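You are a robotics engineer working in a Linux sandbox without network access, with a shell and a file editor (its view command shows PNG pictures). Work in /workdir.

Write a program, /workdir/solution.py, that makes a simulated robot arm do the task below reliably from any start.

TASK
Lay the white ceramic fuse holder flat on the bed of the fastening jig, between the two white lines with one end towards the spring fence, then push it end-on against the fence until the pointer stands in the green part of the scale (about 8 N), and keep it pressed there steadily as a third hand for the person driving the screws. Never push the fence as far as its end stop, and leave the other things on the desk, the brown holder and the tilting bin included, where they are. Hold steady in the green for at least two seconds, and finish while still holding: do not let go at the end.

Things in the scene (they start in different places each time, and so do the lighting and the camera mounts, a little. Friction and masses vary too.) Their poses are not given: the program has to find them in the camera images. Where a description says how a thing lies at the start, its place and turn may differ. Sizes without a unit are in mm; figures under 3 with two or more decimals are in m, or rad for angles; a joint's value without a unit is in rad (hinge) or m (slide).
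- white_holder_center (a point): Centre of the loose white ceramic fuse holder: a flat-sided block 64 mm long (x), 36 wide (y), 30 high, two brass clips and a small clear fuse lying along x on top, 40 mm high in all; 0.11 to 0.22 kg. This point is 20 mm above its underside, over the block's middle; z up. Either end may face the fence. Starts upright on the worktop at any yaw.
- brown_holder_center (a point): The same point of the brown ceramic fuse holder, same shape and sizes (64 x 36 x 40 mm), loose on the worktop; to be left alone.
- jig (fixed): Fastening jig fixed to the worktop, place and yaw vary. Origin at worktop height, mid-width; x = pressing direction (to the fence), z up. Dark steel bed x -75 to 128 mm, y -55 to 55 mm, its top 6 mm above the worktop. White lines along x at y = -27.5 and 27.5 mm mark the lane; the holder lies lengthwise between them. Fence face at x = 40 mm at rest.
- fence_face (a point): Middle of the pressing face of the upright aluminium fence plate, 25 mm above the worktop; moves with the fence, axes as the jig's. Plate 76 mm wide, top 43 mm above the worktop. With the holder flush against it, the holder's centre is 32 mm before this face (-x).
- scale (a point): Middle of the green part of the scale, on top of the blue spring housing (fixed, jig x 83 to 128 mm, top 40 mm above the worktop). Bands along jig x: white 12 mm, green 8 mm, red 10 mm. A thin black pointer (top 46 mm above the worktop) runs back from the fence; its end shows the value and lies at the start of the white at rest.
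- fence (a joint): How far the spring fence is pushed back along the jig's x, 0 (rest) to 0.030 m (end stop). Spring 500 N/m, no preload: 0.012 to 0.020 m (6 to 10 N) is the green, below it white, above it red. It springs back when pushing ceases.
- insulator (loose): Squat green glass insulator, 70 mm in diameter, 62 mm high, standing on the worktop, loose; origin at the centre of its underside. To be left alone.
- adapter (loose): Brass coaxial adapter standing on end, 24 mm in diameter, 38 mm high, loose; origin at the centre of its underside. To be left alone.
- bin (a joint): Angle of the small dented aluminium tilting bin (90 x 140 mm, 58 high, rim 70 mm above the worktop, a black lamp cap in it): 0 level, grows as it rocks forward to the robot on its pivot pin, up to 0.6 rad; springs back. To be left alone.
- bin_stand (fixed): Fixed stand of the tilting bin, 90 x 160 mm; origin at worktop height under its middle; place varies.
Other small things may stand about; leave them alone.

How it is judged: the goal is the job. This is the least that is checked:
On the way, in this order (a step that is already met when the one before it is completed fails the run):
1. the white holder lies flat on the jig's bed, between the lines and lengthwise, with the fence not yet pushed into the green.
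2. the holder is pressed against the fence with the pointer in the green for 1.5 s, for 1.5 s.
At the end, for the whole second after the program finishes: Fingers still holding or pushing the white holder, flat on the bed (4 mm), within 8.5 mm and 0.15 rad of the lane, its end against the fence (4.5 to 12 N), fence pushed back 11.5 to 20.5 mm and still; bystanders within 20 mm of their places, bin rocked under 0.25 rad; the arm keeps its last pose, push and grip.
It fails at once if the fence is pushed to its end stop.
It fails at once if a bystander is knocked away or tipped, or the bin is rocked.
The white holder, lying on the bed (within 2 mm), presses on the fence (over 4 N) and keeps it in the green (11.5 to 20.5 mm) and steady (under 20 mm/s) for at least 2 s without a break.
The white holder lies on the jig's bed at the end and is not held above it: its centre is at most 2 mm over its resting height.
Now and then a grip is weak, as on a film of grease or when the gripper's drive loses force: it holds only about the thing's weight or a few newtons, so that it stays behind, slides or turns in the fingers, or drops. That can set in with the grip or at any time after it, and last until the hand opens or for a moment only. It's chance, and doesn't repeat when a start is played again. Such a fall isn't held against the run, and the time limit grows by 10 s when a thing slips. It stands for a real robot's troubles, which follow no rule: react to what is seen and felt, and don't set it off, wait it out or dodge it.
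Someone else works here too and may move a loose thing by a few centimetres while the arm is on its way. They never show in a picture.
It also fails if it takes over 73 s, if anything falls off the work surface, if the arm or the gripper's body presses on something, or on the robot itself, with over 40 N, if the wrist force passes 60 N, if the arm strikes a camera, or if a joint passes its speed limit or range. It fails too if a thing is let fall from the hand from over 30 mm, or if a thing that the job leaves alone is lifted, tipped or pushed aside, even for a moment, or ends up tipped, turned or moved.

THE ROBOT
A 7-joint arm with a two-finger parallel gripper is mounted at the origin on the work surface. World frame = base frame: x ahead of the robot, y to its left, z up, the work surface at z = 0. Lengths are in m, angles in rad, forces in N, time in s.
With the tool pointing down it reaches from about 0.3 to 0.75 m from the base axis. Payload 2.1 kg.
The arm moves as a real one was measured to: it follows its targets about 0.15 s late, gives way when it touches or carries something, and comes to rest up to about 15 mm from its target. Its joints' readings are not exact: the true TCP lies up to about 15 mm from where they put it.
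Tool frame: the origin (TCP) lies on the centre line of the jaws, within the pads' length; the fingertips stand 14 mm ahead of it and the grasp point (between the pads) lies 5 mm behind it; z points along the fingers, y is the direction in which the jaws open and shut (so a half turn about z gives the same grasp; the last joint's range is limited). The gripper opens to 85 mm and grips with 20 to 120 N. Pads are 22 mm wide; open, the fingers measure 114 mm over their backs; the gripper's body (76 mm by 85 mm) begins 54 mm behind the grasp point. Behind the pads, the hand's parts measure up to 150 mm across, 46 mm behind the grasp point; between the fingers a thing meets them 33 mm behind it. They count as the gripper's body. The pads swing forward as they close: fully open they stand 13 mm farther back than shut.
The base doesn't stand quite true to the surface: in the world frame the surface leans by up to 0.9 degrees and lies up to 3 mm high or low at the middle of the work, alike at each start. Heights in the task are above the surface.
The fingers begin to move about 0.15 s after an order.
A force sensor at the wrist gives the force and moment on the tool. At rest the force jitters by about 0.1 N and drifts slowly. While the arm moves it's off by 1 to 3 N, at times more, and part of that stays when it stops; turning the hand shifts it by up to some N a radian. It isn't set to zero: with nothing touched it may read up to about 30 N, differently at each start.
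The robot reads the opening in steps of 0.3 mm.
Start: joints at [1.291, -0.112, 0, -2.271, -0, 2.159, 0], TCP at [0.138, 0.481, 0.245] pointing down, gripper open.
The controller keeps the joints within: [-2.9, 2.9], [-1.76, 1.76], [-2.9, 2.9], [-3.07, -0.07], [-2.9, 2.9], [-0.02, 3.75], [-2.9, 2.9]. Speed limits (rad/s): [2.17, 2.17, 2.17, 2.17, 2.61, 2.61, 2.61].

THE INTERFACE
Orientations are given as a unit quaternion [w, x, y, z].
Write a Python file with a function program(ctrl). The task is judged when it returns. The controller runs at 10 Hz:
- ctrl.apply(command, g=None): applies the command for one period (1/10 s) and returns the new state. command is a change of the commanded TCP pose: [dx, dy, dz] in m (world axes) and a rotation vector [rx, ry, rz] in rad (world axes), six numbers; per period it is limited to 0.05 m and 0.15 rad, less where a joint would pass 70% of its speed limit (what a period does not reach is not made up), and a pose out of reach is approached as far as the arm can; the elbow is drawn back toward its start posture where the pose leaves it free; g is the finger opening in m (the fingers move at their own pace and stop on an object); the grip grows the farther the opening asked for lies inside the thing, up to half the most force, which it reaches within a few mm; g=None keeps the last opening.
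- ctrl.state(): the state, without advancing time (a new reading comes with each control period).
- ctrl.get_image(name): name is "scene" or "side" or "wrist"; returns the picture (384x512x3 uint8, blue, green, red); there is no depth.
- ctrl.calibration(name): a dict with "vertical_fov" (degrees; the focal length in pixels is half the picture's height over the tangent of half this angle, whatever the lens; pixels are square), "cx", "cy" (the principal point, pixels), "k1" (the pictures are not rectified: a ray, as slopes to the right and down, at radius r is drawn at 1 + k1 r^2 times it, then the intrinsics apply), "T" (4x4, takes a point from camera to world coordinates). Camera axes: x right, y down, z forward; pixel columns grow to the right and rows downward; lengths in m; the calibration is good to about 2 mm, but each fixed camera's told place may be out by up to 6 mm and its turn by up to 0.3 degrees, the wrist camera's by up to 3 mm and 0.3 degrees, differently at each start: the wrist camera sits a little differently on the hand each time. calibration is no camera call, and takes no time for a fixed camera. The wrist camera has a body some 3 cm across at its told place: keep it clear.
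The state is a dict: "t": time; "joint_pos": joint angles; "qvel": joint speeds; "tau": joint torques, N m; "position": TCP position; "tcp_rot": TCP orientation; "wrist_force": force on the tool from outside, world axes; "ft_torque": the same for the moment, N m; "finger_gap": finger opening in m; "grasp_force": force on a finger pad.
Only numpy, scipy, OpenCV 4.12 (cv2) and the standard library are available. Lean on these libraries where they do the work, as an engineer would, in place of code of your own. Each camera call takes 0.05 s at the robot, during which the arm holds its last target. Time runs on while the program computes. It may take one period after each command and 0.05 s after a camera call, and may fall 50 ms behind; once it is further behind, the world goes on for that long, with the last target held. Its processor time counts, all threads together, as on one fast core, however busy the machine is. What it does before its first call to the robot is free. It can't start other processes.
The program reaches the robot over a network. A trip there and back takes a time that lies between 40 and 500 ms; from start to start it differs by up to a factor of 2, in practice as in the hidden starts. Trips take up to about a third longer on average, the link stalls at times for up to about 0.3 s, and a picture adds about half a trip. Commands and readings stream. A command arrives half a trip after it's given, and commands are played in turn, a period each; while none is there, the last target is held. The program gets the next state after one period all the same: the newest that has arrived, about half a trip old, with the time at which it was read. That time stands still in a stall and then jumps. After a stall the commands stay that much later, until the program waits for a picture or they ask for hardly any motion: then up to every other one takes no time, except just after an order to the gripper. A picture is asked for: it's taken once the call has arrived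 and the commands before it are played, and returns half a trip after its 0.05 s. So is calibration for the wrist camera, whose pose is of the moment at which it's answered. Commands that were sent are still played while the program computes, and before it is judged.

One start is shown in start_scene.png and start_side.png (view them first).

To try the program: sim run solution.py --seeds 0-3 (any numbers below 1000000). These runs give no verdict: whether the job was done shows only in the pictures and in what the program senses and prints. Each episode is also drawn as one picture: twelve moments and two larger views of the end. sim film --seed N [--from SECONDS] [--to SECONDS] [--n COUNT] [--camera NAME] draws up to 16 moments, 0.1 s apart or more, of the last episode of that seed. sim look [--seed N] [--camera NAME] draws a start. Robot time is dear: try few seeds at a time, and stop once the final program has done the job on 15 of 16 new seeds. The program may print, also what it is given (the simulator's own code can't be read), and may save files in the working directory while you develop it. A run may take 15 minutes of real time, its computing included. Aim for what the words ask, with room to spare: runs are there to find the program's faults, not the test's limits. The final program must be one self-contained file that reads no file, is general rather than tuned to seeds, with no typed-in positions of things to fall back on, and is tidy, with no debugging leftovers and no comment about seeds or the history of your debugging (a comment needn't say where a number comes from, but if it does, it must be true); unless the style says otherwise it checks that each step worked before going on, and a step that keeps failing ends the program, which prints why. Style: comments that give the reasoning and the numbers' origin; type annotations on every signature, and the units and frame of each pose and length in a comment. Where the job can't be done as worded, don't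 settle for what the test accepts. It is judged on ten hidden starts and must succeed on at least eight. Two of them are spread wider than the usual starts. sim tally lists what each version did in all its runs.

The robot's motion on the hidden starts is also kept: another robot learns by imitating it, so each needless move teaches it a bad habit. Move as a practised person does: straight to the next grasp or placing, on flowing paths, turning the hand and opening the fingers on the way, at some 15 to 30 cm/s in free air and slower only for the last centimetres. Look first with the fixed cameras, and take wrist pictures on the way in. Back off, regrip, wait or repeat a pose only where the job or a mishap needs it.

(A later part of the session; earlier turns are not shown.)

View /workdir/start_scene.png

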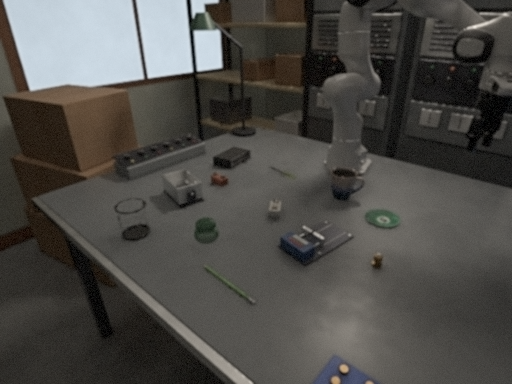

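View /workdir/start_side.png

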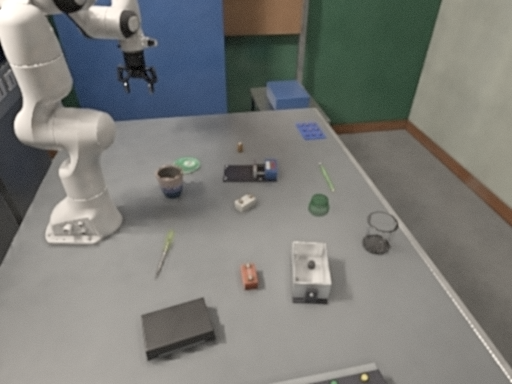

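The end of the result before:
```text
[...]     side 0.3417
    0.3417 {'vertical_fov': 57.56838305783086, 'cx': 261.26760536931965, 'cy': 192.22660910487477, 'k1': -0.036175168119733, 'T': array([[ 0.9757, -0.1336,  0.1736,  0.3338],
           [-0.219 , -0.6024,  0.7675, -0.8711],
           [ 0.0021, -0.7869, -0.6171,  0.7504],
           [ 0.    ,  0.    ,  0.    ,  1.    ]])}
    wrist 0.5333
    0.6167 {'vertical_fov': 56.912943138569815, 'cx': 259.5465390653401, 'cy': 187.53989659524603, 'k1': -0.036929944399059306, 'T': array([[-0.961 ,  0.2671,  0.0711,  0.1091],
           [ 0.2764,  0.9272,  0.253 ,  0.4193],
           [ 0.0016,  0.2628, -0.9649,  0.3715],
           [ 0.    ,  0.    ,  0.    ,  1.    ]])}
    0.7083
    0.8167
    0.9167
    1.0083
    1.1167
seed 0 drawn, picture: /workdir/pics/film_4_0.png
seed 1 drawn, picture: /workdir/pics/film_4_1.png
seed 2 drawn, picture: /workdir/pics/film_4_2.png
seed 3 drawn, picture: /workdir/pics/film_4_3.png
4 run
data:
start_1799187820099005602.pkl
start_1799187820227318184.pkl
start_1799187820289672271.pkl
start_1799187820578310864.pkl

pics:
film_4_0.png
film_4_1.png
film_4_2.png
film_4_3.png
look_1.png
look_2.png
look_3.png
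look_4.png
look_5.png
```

```bash
cd /workdir; cat > util.py <<'E'
import numpy as np, cv2, pickle, glob
np.set_printoptions(precision=4,suppress=True,linewidth=150)
def proj(c,P):
    T=c['T']; q=(P-T[:3,3])@T[:3,:3]; s=q[...,:2]/q[...,2:]
    f=192/np.tan(np.radians(c['vertical_fov'])/2)
    return s*(1+c['k1']*(s**2).sum(-1,keepdims=True))*f+[c['cx'],c['cy']]
def top(im,c,z=0.02,res=0.002):
    X,Y=np.meshgrid(np.arange(0.15,0.9,res),np.arange(0.45,-0.55,-res))
    uv=proj(c,np.stack([X,Y,X*0+z],-1)).astype(np.float32)
    return cv2.remap(im,uv[...,0],uv[...,1],cv2.INTER_CUBIC)
E
python3 -c "
from util import *
from scipy.spatial.transform import Rotation as R
D=[pickle.load(open(f,'rb')) for f in sorted(glob.glob('data/start*'))]
cv2.imwrite('m.png',np.vstack([np.hstack([top(*d[n]) for d in D]) for n in ['scene','side']]))
s=D[0]['state'];H=np.eye(4);H[:3,:3]=R.from_quat(s['tcp_rot'],scalar_first=True).as_matrix();H[:3,3]=s['position'];print(H);print(np.linalg.inv(H)@D[0]['wrist'][1]['T'])
"
```

View /workdir/m.png

```text
[[ 0.2761  0.9611 -0.0014  0.138 ]
 [ 0.9611 -0.2761 -0.0048  0.4803]
 [-0.005   0.     -1.      0.2427]
 [ 0.      0.      0.      1.    ]]
[[ 0.0003  0.9635  0.2676 -0.0672]
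 [-1.      0.0008 -0.0015 -0.0109]
 [-0.0017 -0.2676  0.9635 -0.1285]
 [ 0.      0.      0.      1.    ]]
```

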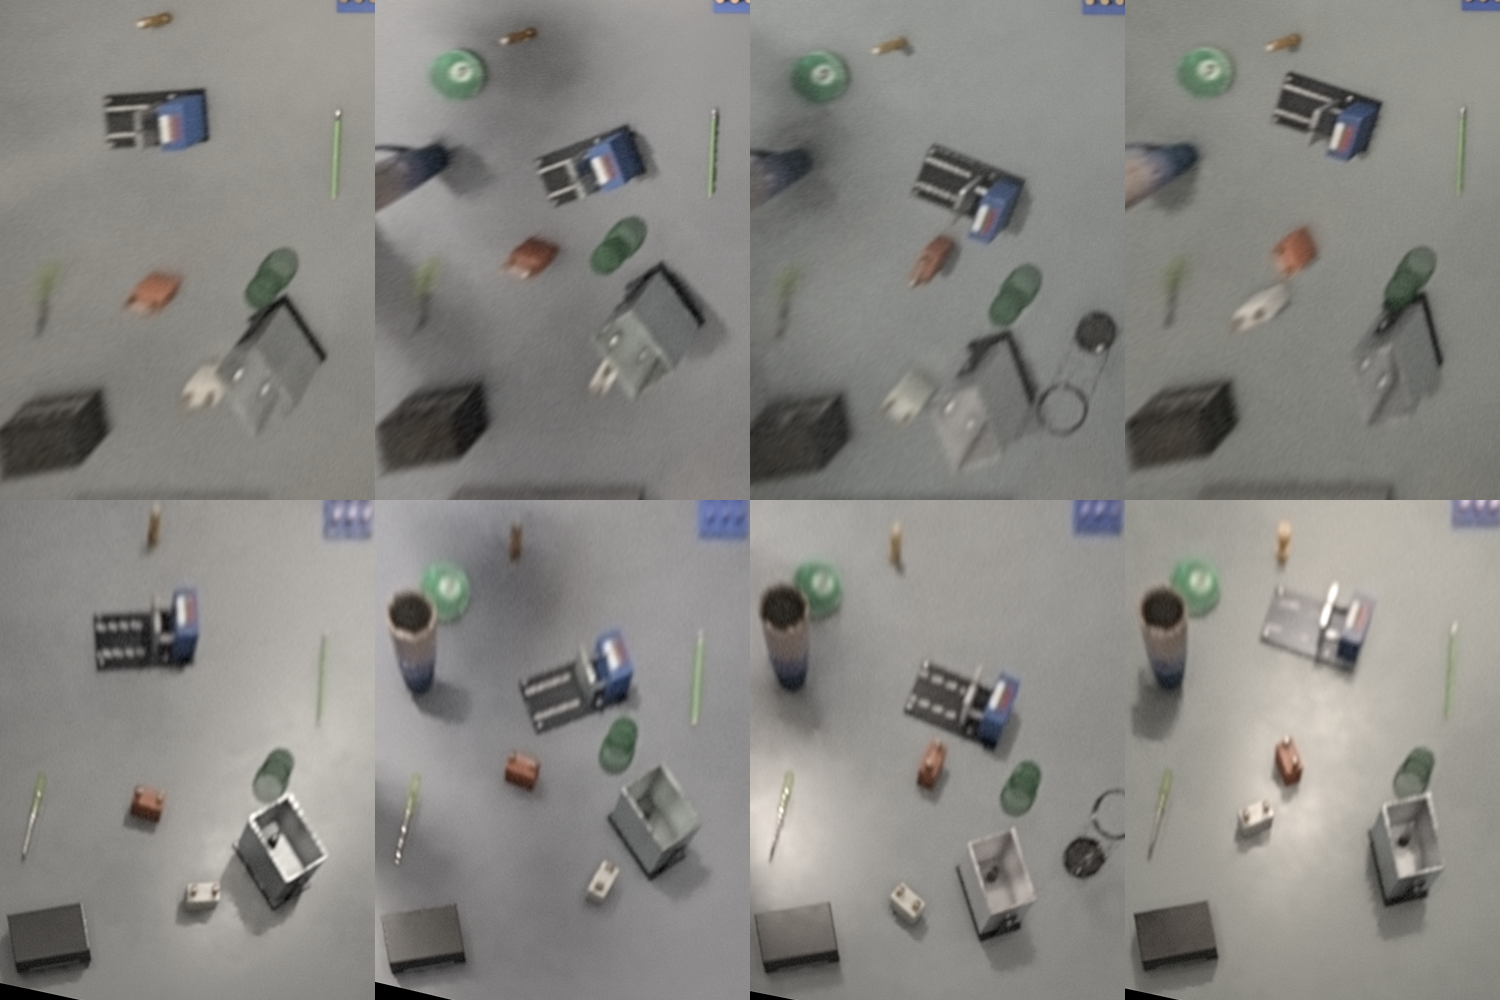

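```bash
cd /workdir; mkdir -p looks; for s in $(seq 10 33); do for c in side scene; do p=$(sim look --seed $s --camera $c | awk '{print $2}'); cp $p looks/${c}_$s.png; done; done; python3 -c "
import cv2,numpy as np
ims=[cv2.imread(f'looks/side_{i}.png')[110:350,110:440] for i in range(10,34)]
cv2.imwrite('m.png',np.vstack([np.hstack(ims[i:i+6]) for i in range(0,24,6)]))
ims=[cv2.imread(f'looks/scene_{i}.png')[90:310,110:440] for i in range(10,34)]
cv2.imwrite('m2.png',np.vstack([np.hstack(ims[i:i+6]) for i in range(0,24,6)]))"
```

View /workdir/m.png

View /workdir/m2.png

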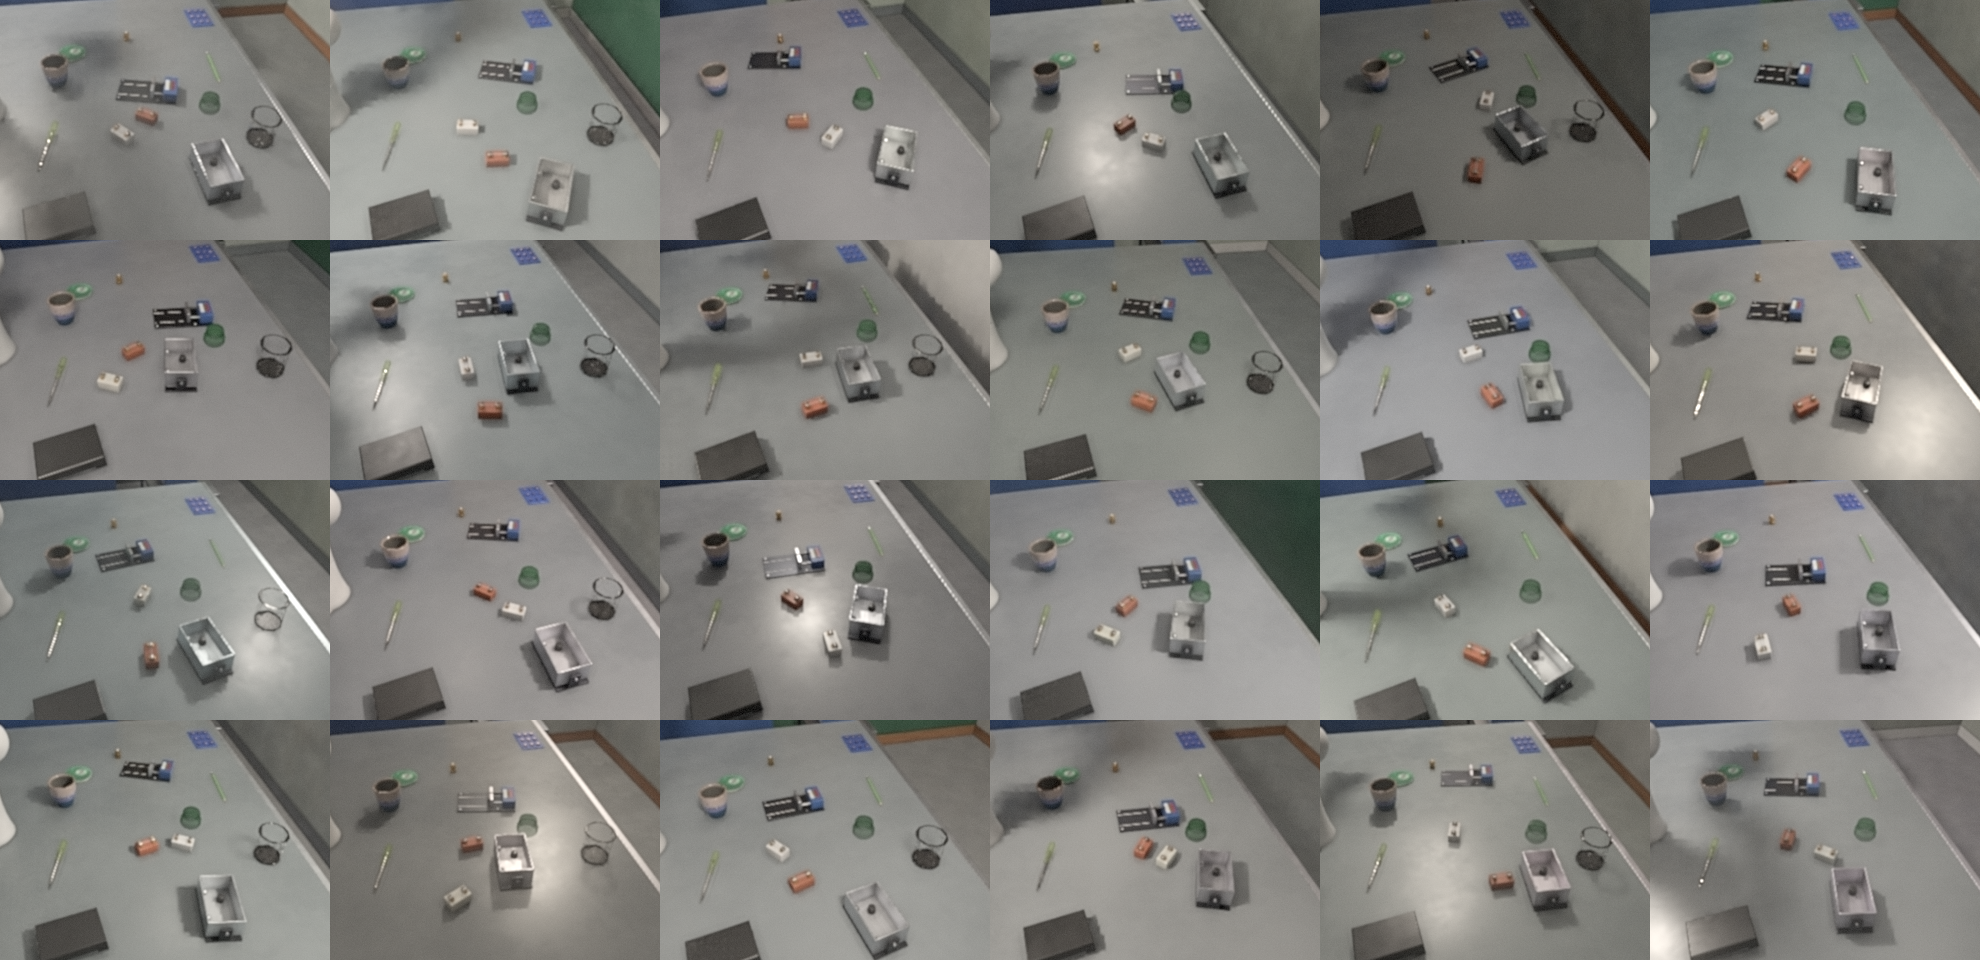

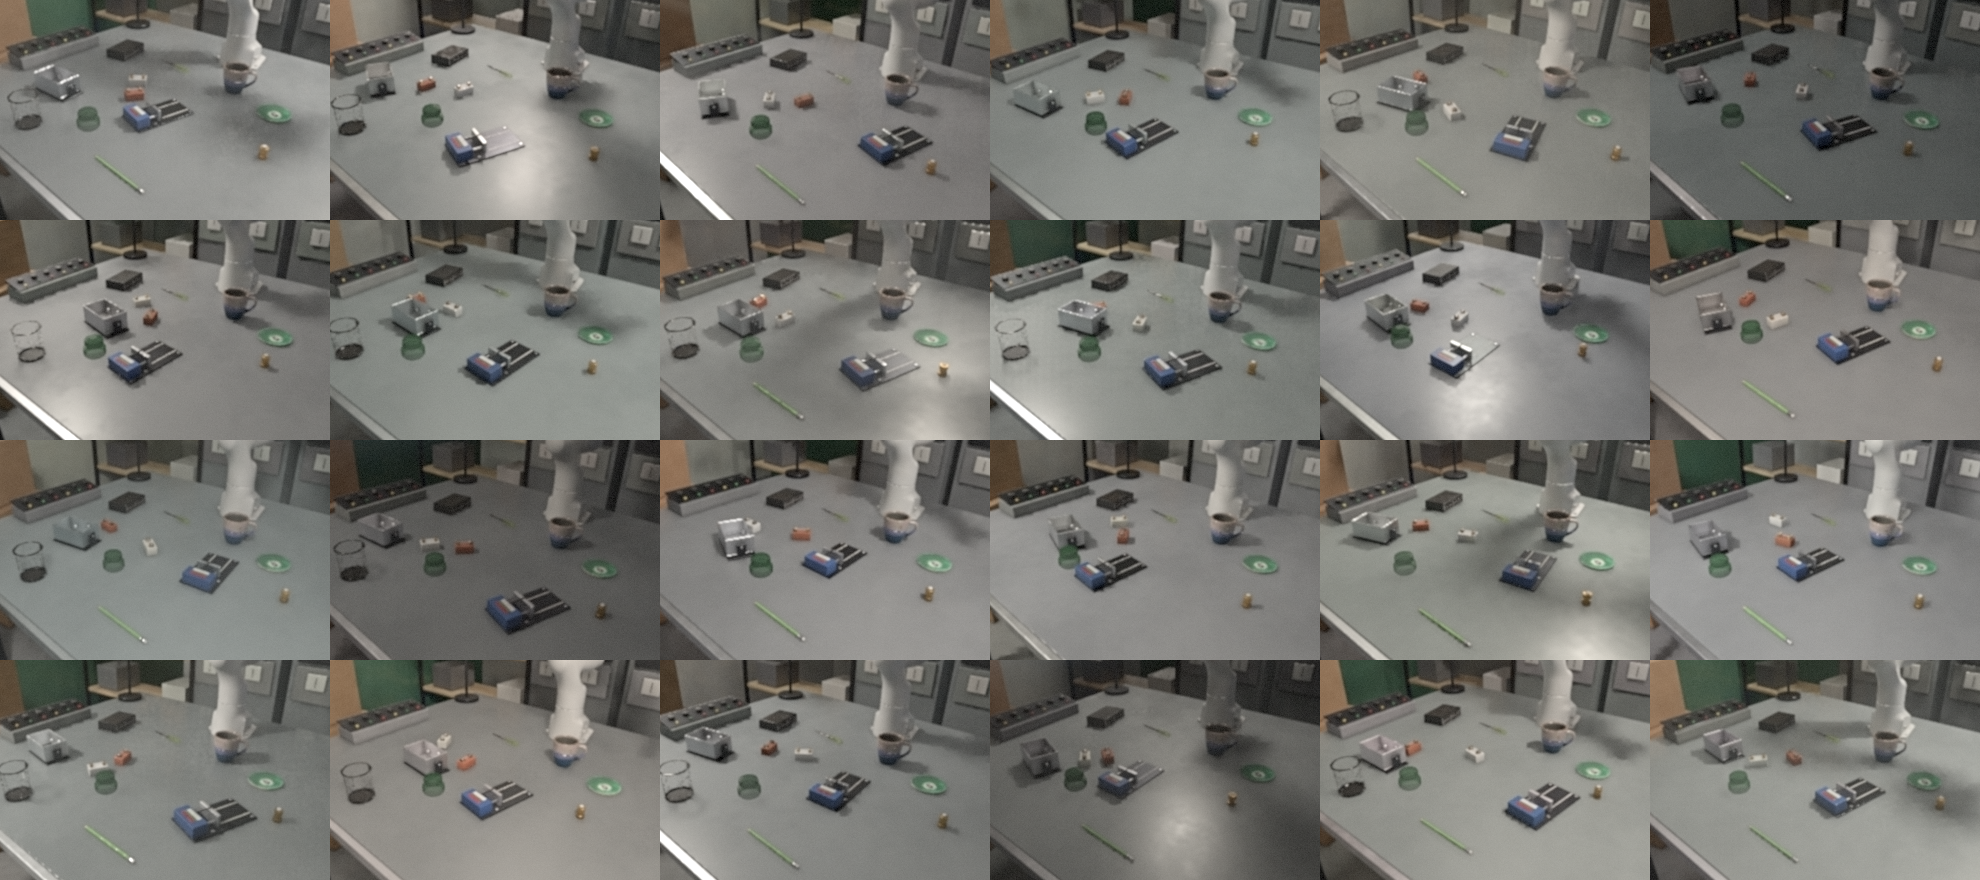

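```bash
cd /workdir; cat > probe1.py <<'E'
import numpy as np, cv2, pickle
from scipy.spatial.transform import Rotation as R
def program(ctrl):
    np.set_printoptions(precision=4,suppress=True,linewidth=150)
    s=ctrl.state(); log=[]; pics=[]
    C={'p':np.array([0.138,0.481,0.245]),'yaw':1.291}
    def go(p,yaw,n,g=None,w=8):
        p0,y0=C['p'].copy(),C['yaw']
        for i in range(1,n+w+1):
            u=min(i/n,1); u=u*u*(3-2*u)
            q=p0+(np.array(p)-p0)*u; y=y0+(yaw-y0)*u
            s=ctrl.apply([*(q-C['p']),0,0,y-C['yaw']],g); C['p']=q; C['yaw']=y
            log.append((q,y,s))
        e=(R.from_quat(s['tcp_rot'],scalar_first=True)*R.from_euler('xz',[np.pi,y]).inv()).as_rotvec()
        print(round(s['t'],2),q,(s['position']-q)*1e3,e,s['wrist_force'],s['finger_gap'],s['grasp_force'])
    def pic():
        im=ctrl.get_image('wrist'); s=ctrl.state(); pics.append((im,ctrl.calibration('wrist'),s))
    go([0.62,0.04,0.16],-0.35,32); pic()
    go([0.68,0.02,0.10],-0.35,8); pic()
    go([0.55,0.07,0.08],-0.35,10,0.036); pic()
    go([0.55,0.07,0.14],-0.35,5,0.056,w=0)
    go([0.46,-0.36,0.14],-0.7,22); pic()
    go([0.46,-0.36,0.08],-0.7,8); pic()
    for k in range(4): go([0.46+0.002*(k+1),-0.36,0.08],-0.7,1,w=5)
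    for k in range(4): go([0.468-0.002*(k+1),-0.36,0.08],-0.7,1,w=5)
    pic()
    pickle.dump((log,pics),open('/workdir/data/p1.pkl','wb'))
E
sim run probe1.py --seeds 0; python3 -c "
from util import *
log,pics=pickle.load(open('data/p1.pkl','rb'))
ims=[cv2.resize(p[0],None,fx=1.3,fy=1.3,interpolation=cv2.INTER_CUBIC) for p in pics]
cv2.imwrite('m.png',np.vstack([np.hstack(ims[:3]),np.hstack(ims[3:])]))
for q,y,s in log[:150]: print(round(s['t'],3),q,s['position'],s['wrist_force'].round(1),round(s['finger_gap'],4))
"
```

View /workdir/m.png

```text
seed 0: ran (20.81 s)
  peaks (forces smoothed over 0.04 s; joint_speed as a share of its limit): {'wrist_N': 1.75, 'joint_speed': 0.36}
  printed:
    3.93 [0.62 0.04 0.16] [ 2.5102  0.1908 -4.5614] [ 0.0032 -0.0244  0.0192] [  9.2769  15.4493 -28.795 ] 0.085412 0.0
    5.92 [0.68 0.02 0.1 ] [ 0.3955  0.4715 -4.4578] [ 0.0019 -0.0112  0.0001] [  9.7301  15.4265 -28.1668] 0.085412 0.0
    8.05 [0.55 0.07 0.08] [ 1.193   0.7512 -4.8582] [0.0065 0.0189 0.0159] [  9.9137  15.9044 -28.6364] 0.03586 0.0
    8.93 [0.55 0.07 0.14] [  8.8397   1.9814 -44.2576] [ 0.008  -0.0128  0.0167] [  8.4405  15.4347 -28.841 ] 0.056072000000000004 0.0
    11.93 [ 0.46 -0.36  0.14] [ 0.6498 -2.4558 -3.5386] [-0.023  -0.0134 -0.0071] [  9.7844  14.8372 -28.2845] 0.056072000000000004 0.0
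    13.93 [ 0.46 -0.36  0.08] [-2.1451  2.1551 -4.1229] [ 0.0092  0.0091 -0.0078] [  9.2761  14.8686 -28.0657] 0.056072000000000004 0.0
    14.88 [ 0.462 -0.36   0.08 ] [-1.9865  2.5334 -3.3255] [ 0.0102  0.0052 -0.001 ] [  9.1466  14.879  -28.6009] 0.056072000000000004 0.0
    15.47 [ 0.464 -0.36   0.08 ] [-2.1694  2.7826 -2.5271] [0.01   0.0027 0.0057] [  9.3959  14.856  -28.4256] 0.056072000000000004 0.0
    16.07 [ 0.466 -0.36   0.08 ] [-2.432   3.0081 -1.7019] [0.0095 0.0003 0.0114] [  9.4788  15.011  -28.5155] 0.056072000000000004 0.0
    16.68 [ 0.468 -0.36   0.08 ] [-2.6397  3.1292 -1.2408] [ 0.009  -0.0016  0.0158] [  9.4491  15.2678 -28.3029] 0.056072000000000004 0.0
    17.27 [ 0.466 -0.36   0.08 ] [-1.7418  1.7597 -1.3916] [ 0.009  -0.0013  0.0149] [  9.4074  15.1433 -28.4163] 0.056072000000000004 0.0
    17.87 [ 0.464 -0.36   0.08 ] [-0.5338  0.7884 -1.443 ] [ 0.009  -0.0011  0.0145] [  9.2497  15.0388 -28.3028] 0.056072000000000004 0.0
    18.48 [ 0.462 -0.36   0.08 ] [ 0.6953 -0.1712 -1.4744] [ 0.009  -0.001   0.0142] [  9.4795  14.8095 -28.2907] 0.056072000000000004 0.0
    19.08 [ 0.46 -0.36  0.08] [ 1.1506 -0.5232 -2.2452] [0.0102 0.0006 0.0136] [  9.4153  14.8168 -28.3628] 0.056072000000000004 0.0
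seed 0 drawn, picture: /workdir/pics/film_5_0.png
1 run
0.05 [0.1394 0.4797 0.2448] [0.138  0.4803 0.2427] [  8.6  16.9 -28.2] 0.0854
0.133 [0.1434 0.476  0.244 ] [0.138  0.4803 0.2427] [  8.5  16.7 -28.1] 0.0854
0.242 [0.1499 0.4701 0.2429] [0.138  0.4803 0.2427] [  8.7  16.9 -28.2] 0.0854
0.342 [0.1587 0.4621 0.2413] [0.1387 0.4801 0.2426] [  7.7  17.4 -27.8] 0.0854
0.442 [0.1696 0.4521 0.2394] [0.1429 0.4776 0.2414] [  7.8  17.1 -27.6] 0.0854
0.533 [0.1825 0.4403 0.2372] [0.1495 0.4734 0.2391] [  8.   17.9 -29.3] 0.0854
0.65 [0.1971 0.4269 0.2346] [0.1603 0.4652 0.2359] [  7.9  18.4 -28.2] 0.0854
0.717 [0.2133 0.4121 0.2317] [0.1679 0.4587 0.2343] [  7.5  17.  -28.5] 0.0854
0.833 [0.2309 0.396  0.2286] [0.183  0.4444 0.232 ] [  7.2  16.8 -28. ] 0.0854
0.95 [0.2498 0.3787 0.2253] [0.2006 0.4279 0.2296] [  8.   16.3 -28.8] 0.0854
1.033 [0.2697 0.3605 0.2218] [0.2145 0.4149 0.2275] [  8.8  17.9 -27.4] 0.0854
1.142 [0.2905 0.3415 0.2181] [0.2339 0.3967 0.2242] [  8.8  17.8 -28.1] 0.0854
1.233 [0.312  0.3218 0.2143] [0.2514 0.3804 0.2212] [  8.7  17.4 -28.6] 0.0854
1.35 [0.334  0.3016 0.2104] [0.2748 0.3583 0.2172] [  8.3  17.9 -29.8] 0.0854
1.45 [0.3564 0.2811 0.2065] [0.2957 0.3386 0.2137] [  8.8  15.8 -28.4] 0.0854
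1.542 [0.379  0.2605 0.2025] [0.315  0.3198 0.2109] [  8.8  18.  -28.6] 0.0854
1.642 [0.4016 0.2399 0.1985] [0.3358 0.2984 0.2087] [  9.8  16.9 -26.6] 0.0854
1.733 [0.424  0.2194 0.1946] [0.3548 0.2787 0.2068] [ 10.2  17.5 -28. ] 0.0854
1.85 [0.446  0.1992 0.1907] [0.3784 0.2533 0.2021] [ 10.   16.3 -28.9] 0.0854
1.942 [0.4675 0.1795 0.1869] [0.3972 0.2333 0.1981] [ 10.5  16.2 -28.9] 0.0854
2.05 [0.4883 0.1605 0.1832] [0.4208 0.2102 0.1944] [ 10.7  16.5 -28.1] 0.0854
2.15 [0.5082 0.1423 0.1797] [0.4427 0.1893 0.1914] [  8.8  17.  -28.8] 0.0854
2.233 [0.5271 0.125  0.1764] [0.4603 0.1729 0.1885] [  9.4  16.7 -27.9] 0.0854
2.342 [0.5447 0.1089 0.1733] [0.4822 0.1526 0.1846] [ 10.1  16.9 -28.4] 0.0854
2.433 [0.5609 0.0941 0.1704] [0.5001 0.1362 0.1813] [ 10.   16.2 -29.2] 0.0854
2.542 [0.5755 0.0807 0.1678] [0.5206 0.118  0.1775] [  8.1  15.5 -28. ] 0.0854
2.642 [0.5884 0.0689 0.1656] [0.5388 0.1025 0.1741] [  9.8  15.6 -28.5] 0.0854
2.742 [0.5993 0.0589 0.1637] [0.5559 0.088  0.1707] [ 10.2  16.6 -29.6] 0.0854
2.85 [0.6081 0.0509 0.1621] [0.573  0.0736 0.1674] [ 10.1  14.5 -27.8] 0.0854
2.95 [0.6146 0.045  0.161 ] [0.5872 0.0616 0.1646] [ 10.4  15.4 -27.8] 0.0854
3.05 [0.6186 0.0413 0.1602] [0.5992 0.0516 0.162 ] [  9.9  14.5 -27.7] 0.0854
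3.142 [0.62 0.04 0.16] [0.6076 0.0448 0.1601] [  9.9  15.  -28.3] 0.0854
3.25 [0.62 0.04 0.16] [0.615  0.0392 0.1583] [ 10.   14.9 -27.9] 0.0854
3.342 [0.62 0.04 0.16] [0.6191 0.0365 0.1573] [  9.9  14.7 -28.6] 0.0854
3.45 [0.62 0.04 0.16] [0.6214 0.0361 0.1566] [  9.6  15.2 -28.2] 0.0854
3.525 [0.62 0.04 0.16] [0.6218 0.037  0.1564] [  9.7  15.6 -28.6] 0.0854
3.642 [0.62 0.04 0.16] [0.622  0.0386 0.1562] [  9.3  15.3 -28.7] 0.0854
3.75 [0.62 0.04 0.16] [0.6222 0.0394 0.1559] [  9.6  15.5 -28.8] 0.0854
3.85 [0.62 0.04 0.16] [0.6224 0.0398 0.1556] [  9.5  15.3 -28.3] 0.0854
3.933 [0.62 0.04 0.16] [0.6225 0.0402 0.1554] [  9.3  15.4 -28.8] 0.0854
4.408 [0.6226 0.0391 0.1574] [0.6231 0.0407 0.1549] [  9.6  15.6 -28.3] 0.0854
4.517 [0.6294 0.0369 0.1506] [0.6231 0.0408 0.1549] [  9.4  15.5 -28.5] 0.0854
4.625 [0.639  0.0337 0.141 ] [0.6231 0.0409 0.1548] [  9.3  15.5 -28.3] 0.0854
4.708 [0.65 0.03 0.13] [0.6238 0.0402 0.1539] [  8.9  15.5 -27.5] 0.0854
4.817 [0.661  0.0263 0.119 ] [0.6276 0.0373 0.1493] [  9.   15.5 -27.8] 0.0854
4.9 [0.6706 0.0231 0.1094] [0.6331 0.0338 0.1422] [  9.5  15.1 -27.4] 0.0854
5.025 [0.6774 0.0209 0.1026] [0.6448 0.0281 0.1275] [  9.7  15.2 -28.5] 0.0854
5.108 [0.68 0.02 0.1 ] [0.6537 0.0247 0.1171] [  8.6  15.1 -29.2] 0.0854
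5.217 [0.68 0.02 0.1 ] [0.6646 0.0213 0.1052] [ 10.6  14.5 -28.5] 0.0854
5.317 [0.68 0.02 0.1 ] [0.6726 0.0195 0.0978] [ 10.3  15.1 -29.9] 0.0854
5.408 [0.68 0.02 0.1 ] [0.6771 0.0192 0.0948] [  9.8  15.6 -29.3] 0.0854
5.508 [0.68 0.02 0.1 ] [0.6792 0.0199 0.095 ] [  9.1  15.  -28.1] 0.0854
5.617 [0.68 0.02 0.1 ] [0.6804 0.0206 0.096 ] [  9.4  15.6 -27.9] 0.0854
5.725 [0.68 0.02 0.1 ] [0.6806 0.0207 0.096 ] [  9.7  15.2 -28.1] 0.0854
5.808 [0.68 0.02 0.1 ] [0.6805 0.0206 0.0958] [  9.7  15.7 -28.4] 0.0854
5.925 [0.68 0.02 0.1 ] [0.6804 0.0205 0.0955] [  9.7  15.4 -28.2] 0.0854
6.358 [0.6764 0.0214 0.0994] [0.6806 0.0205 0.0954] [  9.6  15.4 -28.5] 0.0854
6.467 [0.6665 0.0252 0.0979] [0.6806 0.0206 0.0954] [  9.5  15.4 -28.3] 0.0854
6.567 [0.6519 0.0308 0.0957] [0.6806 0.0212 0.0954] [  9.4  14.8 -28.6] 0.0808
6.658 [0.6342 0.0376 0.093 ] [0.6788 0.0232 0.0938] [ 11.4  15.2 -27.6] 0.0685
6.75 [0.615 0.045 0.09 ] [0.6708 0.0271 0.0895] [ 10.5  14.9 -28.1] 0.0554
6.858 [0.5958 0.0524 0.087 ] [0.6556 0.0337 0.0843] [ 10.3  15.1 -28. ] 0.0388
6.958 [0.5781 0.0592 0.0843] [0.6398 0.0404 0.0814] [  9.7  14.9 -28.1] 0.0359
7.058 [0.5635 0.0648 0.0821] [0.6215 0.0479 0.0793] [  9.7  15.1 -27.7] 0.0359
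7.15 [0.5536 0.0686 0.0806] [0.6036 0.055  0.0773] [ 10.1  16.1 -27.2] 0.0359
7.258 [0.55 0.07 0.08] [0.5835 0.0624 0.075 ] [  9.1  16.2 -28.7] 0.0359
7.358 [0.55 0.07 0.08] [0.5677 0.0676 0.0734] [  9.3  15.7 -28. ] 0.0359
7.467 [0.55 0.07 0.08] [0.556  0.0707 0.0729] [  8.5  16.1 -28.6] 0.0359
7.55 [0.55 0.07 0.08] [0.5518 0.0711 0.0736] [  9.2  16.  -28.4] 0.0359
7.667 [0.55 0.07 0.08] [0.5508 0.0709 0.0749] [  9.5  15.5 -28.6] 0.0359
7.75 [0.55 0.07 0.08] [0.5511 0.0709 0.0751] [  9.7  15.6 -28.6] 0.0359
7.858 [0.55 0.07 0.08] [0.5512 0.0709 0.0751] [  9.8  15.5 -28.5] 0.0359
7.967 [0.55 0.07 0.08] [0.5512 0.0708 0.0751] [  9.7  15.7 -28.5] 0.0359
8.05 [0.55 0.07 0.08] [0.5512 0.0708 0.0751] [  9.9  15.9 -28.6] 0.0359
8.533 [0.55   0.07   0.0862] [0.5512 0.0708 0.0751] [  9.8  15.7 -28.3] 0.0359
8.625 [0.55   0.07   0.1011] [0.5512 0.0708 0.0751] [  9.9  15.5 -28.4] 0.0359
8.733 [0.55   0.07   0.1189] [0.5516 0.0708 0.0759] [ 10.2  15.6 -28.8] 0.0394
8.833 [0.55   0.07   0.1338] [0.5542 0.0711 0.0818] [  9.1  15.5 -30.3] 0.0541
8.933 [0.55 0.07 0.14] [0.5588 0.072  0.0957] [  8.4  15.4 -28.8] 0.0561
9.033 [0.5495 0.0674 0.14  ] [0.5598 0.0725 0.1145] [  9.8  14.6 -26.5] 0.0561
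9.125 [0.5479 0.06   0.14  ] [0.5587 0.0726 0.1305] [  9.8  15.4 -26.3] 0.0561
9.217 [0.5454 0.0482 0.14  ] [0.5574 0.0719 0.1395] [  9.2  15.1 -26.9] 0.0561
9.333 [0.5422 0.0325 0.14  ] [0.5556 0.0676 0.1394] [ 10.2  16.2 -28.2] 0.0561
9.425 [0.5382 0.0135 0.14  ] [0.5528 0.0596 0.1363] [  9.4  16.3 -27.5] 0.0561
9.517 [ 0.5336 -0.0085  0.14  ] [0.5509 0.0475 0.1338] [  9.   16.4 -28.8] 0.0561
9.633 [ 0.5285 -0.0329  0.14  ] [0.5484 0.0266 0.1322] [ 11.   14.8 -28.2] 0.0561
9.717 [ 0.523  -0.0592  0.14  ] [0.5459 0.0113 0.1322] [  9.   15.3 -29. ] 0.0561
9.825 [ 0.5171 -0.087   0.14  ] [ 0.5413 -0.009   0.1329] [ 10.4  16.6 -28.5] 0.0561
9.925 [ 0.5111 -0.1158  0.14  ] [ 0.5356 -0.0332  0.1334] [  9.6  16.8 -29.1] 0.0561
10.025 [ 0.505 -0.145  0.14 ] [ 0.5289 -0.0617  0.1339] [  9.4  17.4 -30. ] 0.0561
10.117 [ 0.4989 -0.1742  0.14  ] [ 0.5224 -0.089   0.1343] [ 10.8  15.2 -29.6] 0.0561
10.233 [ 0.4929 -0.203   0.14  ] [ 0.5141 -0.1235  0.1348] [  8.   16.6 -28.1] 0.0561
10.333 [ 0.487  -0.2308  0.14  ] [ 0.5063 -0.1528  0.1351] [ 10.6  14.8 -28.9] 0.0561
10.425 [ 0.4815 -0.2571  0.14  ] [ 0.4977 -0.1791  0.1354] [ 10.1  15.3 -28.3] 0.0561
10.525 [ 0.4764 -0.2815  0.14  ] [ 0.4883 -0.2071  0.1367] [  9.3  14.7 -27.8] 0.0561
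10.633 [ 0.4718 -0.3035  0.14  ] [ 0.4802 -0.2363  0.1395] [ 10.3  13.5 -28. ] 0.0561
10.733 [ 0.4678 -0.3225  0.14  ] [ 0.4745 -0.2618  0.1411] [  9.9  14.1 -27.9] 0.0561
10.833 [ 0.4646 -0.3382  0.14  ] [ 0.4699 -0.2858  0.141 ] [  8.9  14.2 -28.7] 0.0561
10.925 [ 0.4621 -0.35    0.14  ] [ 0.4664 -0.3059  0.1401] [  9.6  13.7 -28.8] 0.0561
11.025 [ 0.4605 -0.3574  0.14  ] [ 0.4636 -0.3254  0.1391] [  9.5  13.8 -27.7] 0.0561
11.125 [ 0.46 -0.36  0.14] [ 0.4613 -0.3417  0.1383] [  8.7  14.  -28.2] 0.0561
11.225 [ 0.46 -0.36  0.14] [ 0.4591 -0.354   0.1379] [  9.3  14.6 -28.3] 0.0561
11.333 [ 0.46 -0.36  0.14] [ 0.4577 -0.3625  0.1377] [  8.6  14.  -28.4] 0.0561
11.425 [ 0.46 -0.36  0.14] [ 0.4579 -0.3649  0.1374] [  9.3  14.1 -28.7] 0.0561
11.517 [ 0.46 -0.36  0.14] [ 0.459  -0.3641  0.1371] [  9.3  14.9 -28.6] 0.0561
11.625 [ 0.46 -0.36  0.14] [ 0.4601 -0.3627  0.1368] [  9.3  15.1 -27.9] 0.0561
11.733 [ 0.46 -0.36  0.14] [ 0.4605 -0.3624  0.1367] [  9.7  15.  -28.2] 0.0561
11.817 [ 0.46 -0.36  0.14] [ 0.4605 -0.3625  0.1366] [  9.5  14.8 -28.4] 0.0561
11.933 [ 0.46 -0.36  0.14] [ 0.4606 -0.3625  0.1365] [  9.8  14.8 -28.3] 0.0561
12.417 [ 0.46   -0.36    0.1374] [ 0.4615 -0.3618  0.1362] [  9.3  15.1 -28.6] 0.0561
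12.517 [ 0.46   -0.36    0.1306] [ 0.4616 -0.3618  0.1362] [  9.6  15.1 -28.5] 0.0561
12.625 [ 0.46  -0.36   0.121] [ 0.4617 -0.3615  0.136 ] [  9.4  15.1 -28. ] 0.0561
12.717 [ 0.46 -0.36  0.11] [ 0.4614 -0.3609  0.1342] [  9.2  14.9 -27.8] 0.0561
12.825 [ 0.46  -0.36   0.099] [ 0.4595 -0.3595  0.1275] [  9.4  14.9 -27.6] 0.0561
12.917 [ 0.46   -0.36    0.0894] [ 0.457  -0.3578  0.1182] [  9.1  14.7 -28.5] 0.0561
13.025 [ 0.46   -0.36    0.0826] [ 0.4559 -0.3573  0.1056] [  9.6  14.1 -28.3] 0.0561
13.117 [ 0.46 -0.36  0.08] [ 0.4559 -0.3576  0.0948] [  8.9  15.4 -28.2] 0.0561
13.208 [ 0.46 -0.36  0.08] [ 0.456  -0.3579  0.0854] [  9.6  14.7 -28.7] 0.0561
13.317 [ 0.46 -0.36  0.08] [ 0.4562 -0.3582  0.0781] [  9.4  14.6 -29. ] 0.0561
13.425 [ 0.46 -0.36  0.08] [ 0.4566 -0.3583  0.076 ] [  9.1  15.3 -28.5] 0.0561
13.525 [ 0.46 -0.36  0.08] [ 0.4571 -0.3585  0.0762] [  9.2  15.  -28.2] 0.0561
13.625 [ 0.46 -0.36  0.08] [ 0.4574 -0.3584  0.0761] [  9.   15.  -28.4] 0.0561
13.717 [ 0.46 -0.36  0.08] [ 0.4575 -0.3582  0.076 ] [  9.1  15.1 -28.3] 0.0561
13.817 [ 0.46 -0.36  0.08] [ 0.4577 -0.358   0.076 ] [  9.4  14.9 -28.3] 0.0561
13.925 [ 0.46 -0.36  0.08] [ 0.4579 -0.3578  0.0759] [  9.3  14.9 -28.1] 0.0561
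14.375 [ 0.462 -0.36   0.08 ] [ 0.4581 -0.3578  0.0758] [  9.1  15.1 -28.1] 0.0561
14.475 [ 0.462 -0.36   0.08 ] [ 0.4581 -0.3577  0.0758] [  9.2  15.  -28.2] 0.0561
14.558 [ 0.462 -0.36   0.08 ] [ 0.4585 -0.3576  0.076 ] [  9.   14.8 -28.3] 0.0561
14.675 [ 0.462 -0.36   0.08 ] [ 0.4598 -0.3573  0.0766] [  9.5  15.1 -28.5] 0.0561
14.758 [ 0.462 -0.36   0.08 ] [ 0.4602 -0.3573  0.0767] [  9.4  15.1 -28.4] 0.0561
14.883 [ 0.462 -0.36   0.08 ] [ 0.46   -0.3575  0.0767] [  9.1  14.9 -28.6] 0.0561
14.983 [ 0.464 -0.36   0.08 ] [ 0.4599 -0.3576  0.0766] [  9.2  15.1 -28.6] 0.0561
15.075 [ 0.464 -0.36   0.08 ] [ 0.4598 -0.3576  0.0766] [  9.3  15.  -28.3] 0.0561
15.175 [ 0.464 -0.36   0.08 ] [ 0.4603 -0.3575  0.0768] [  9.   15.1 -28.3] 0.0561
15.275 [ 0.464 -0.36   0.08 ] [ 0.4615 -0.3572  0.0773] [  9.6  14.9 -28.3] 0.0561
15.383 [ 0.464 -0.36   0.08 ] [ 0.4619 -0.3571  0.0775] [  9.3  14.8 -28.4] 0.0561
15.467 [ 0.464 -0.36   0.08 ] [ 0.4618 -0.3572  0.0775] [  9.4  14.9 -28.4] 0.0561
15.583 [ 0.466 -0.36   0.08 ] [ 0.4616 -0.3574  0.0774] [  9.4  14.7 -28.4] 0.0561
15.675 [ 0.466 -0.36   0.08 ] [ 0.4616 -0.3574  0.0774] [  9.6  14.8 -28.3] 0.0561
15.775 [ 0.466 -0.36   0.08 ] [ 0.462  -0.3573  0.0775] [  9.2  15.  -28.7] 0.0561
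15.867 [ 0.466 -0.36   0.08 ] [ 0.463  -0.3571  0.078 ] [  9.4  15.3 -28.4] 0.0561
15.975 [ 0.466 -0.36   0.08 ] [ 0.4636 -0.3569  0.0783] [  9.2  15.5 -28.3] 0.0561
16.067 [ 0.466 -0.36   0.08 ] [ 0.4636 -0.357   0.0783] [  9.5  15.  -28.5] 0.0561
16.175 [ 0.468 -0.36   0.08 ] [ 0.4634 -0.3572  0.0783] [  9.2  15.2 -28.3] 0.0561
16.275 [ 0.468 -0.36   0.08 ] [ 0.4633 -0.3572  0.0783] [  9.3  15.1 -28.2] 0.0561
16.375 [ 0.468 -0.36   0.08 ] [ 0.4637 -0.3571  0.0784] [  8.8  14.8 -28.6] 0.0561
16.4 [ 0.468 -0.36   0.08 ] [ 0.464  -0.3571  0.0785] [  8.7  14.8 -28.3] 0.0561
16.575 [ 0.468 -0.36   0.08 ] [ 0.4655 -0.3568  0.0789] [  9.5  15.2 -28.5] 0.0561
16.675 [ 0.468 -0.36   0.08 ] [ 0.4654 -0.3569  0.0788] [  9.4  15.3 -28.3] 0.0561
16.783 [ 0.466 -0.36   0.08 ] [ 0.4652 -0.357   0.0786] [  9.3  15.1 -28.5] 0.0561
```

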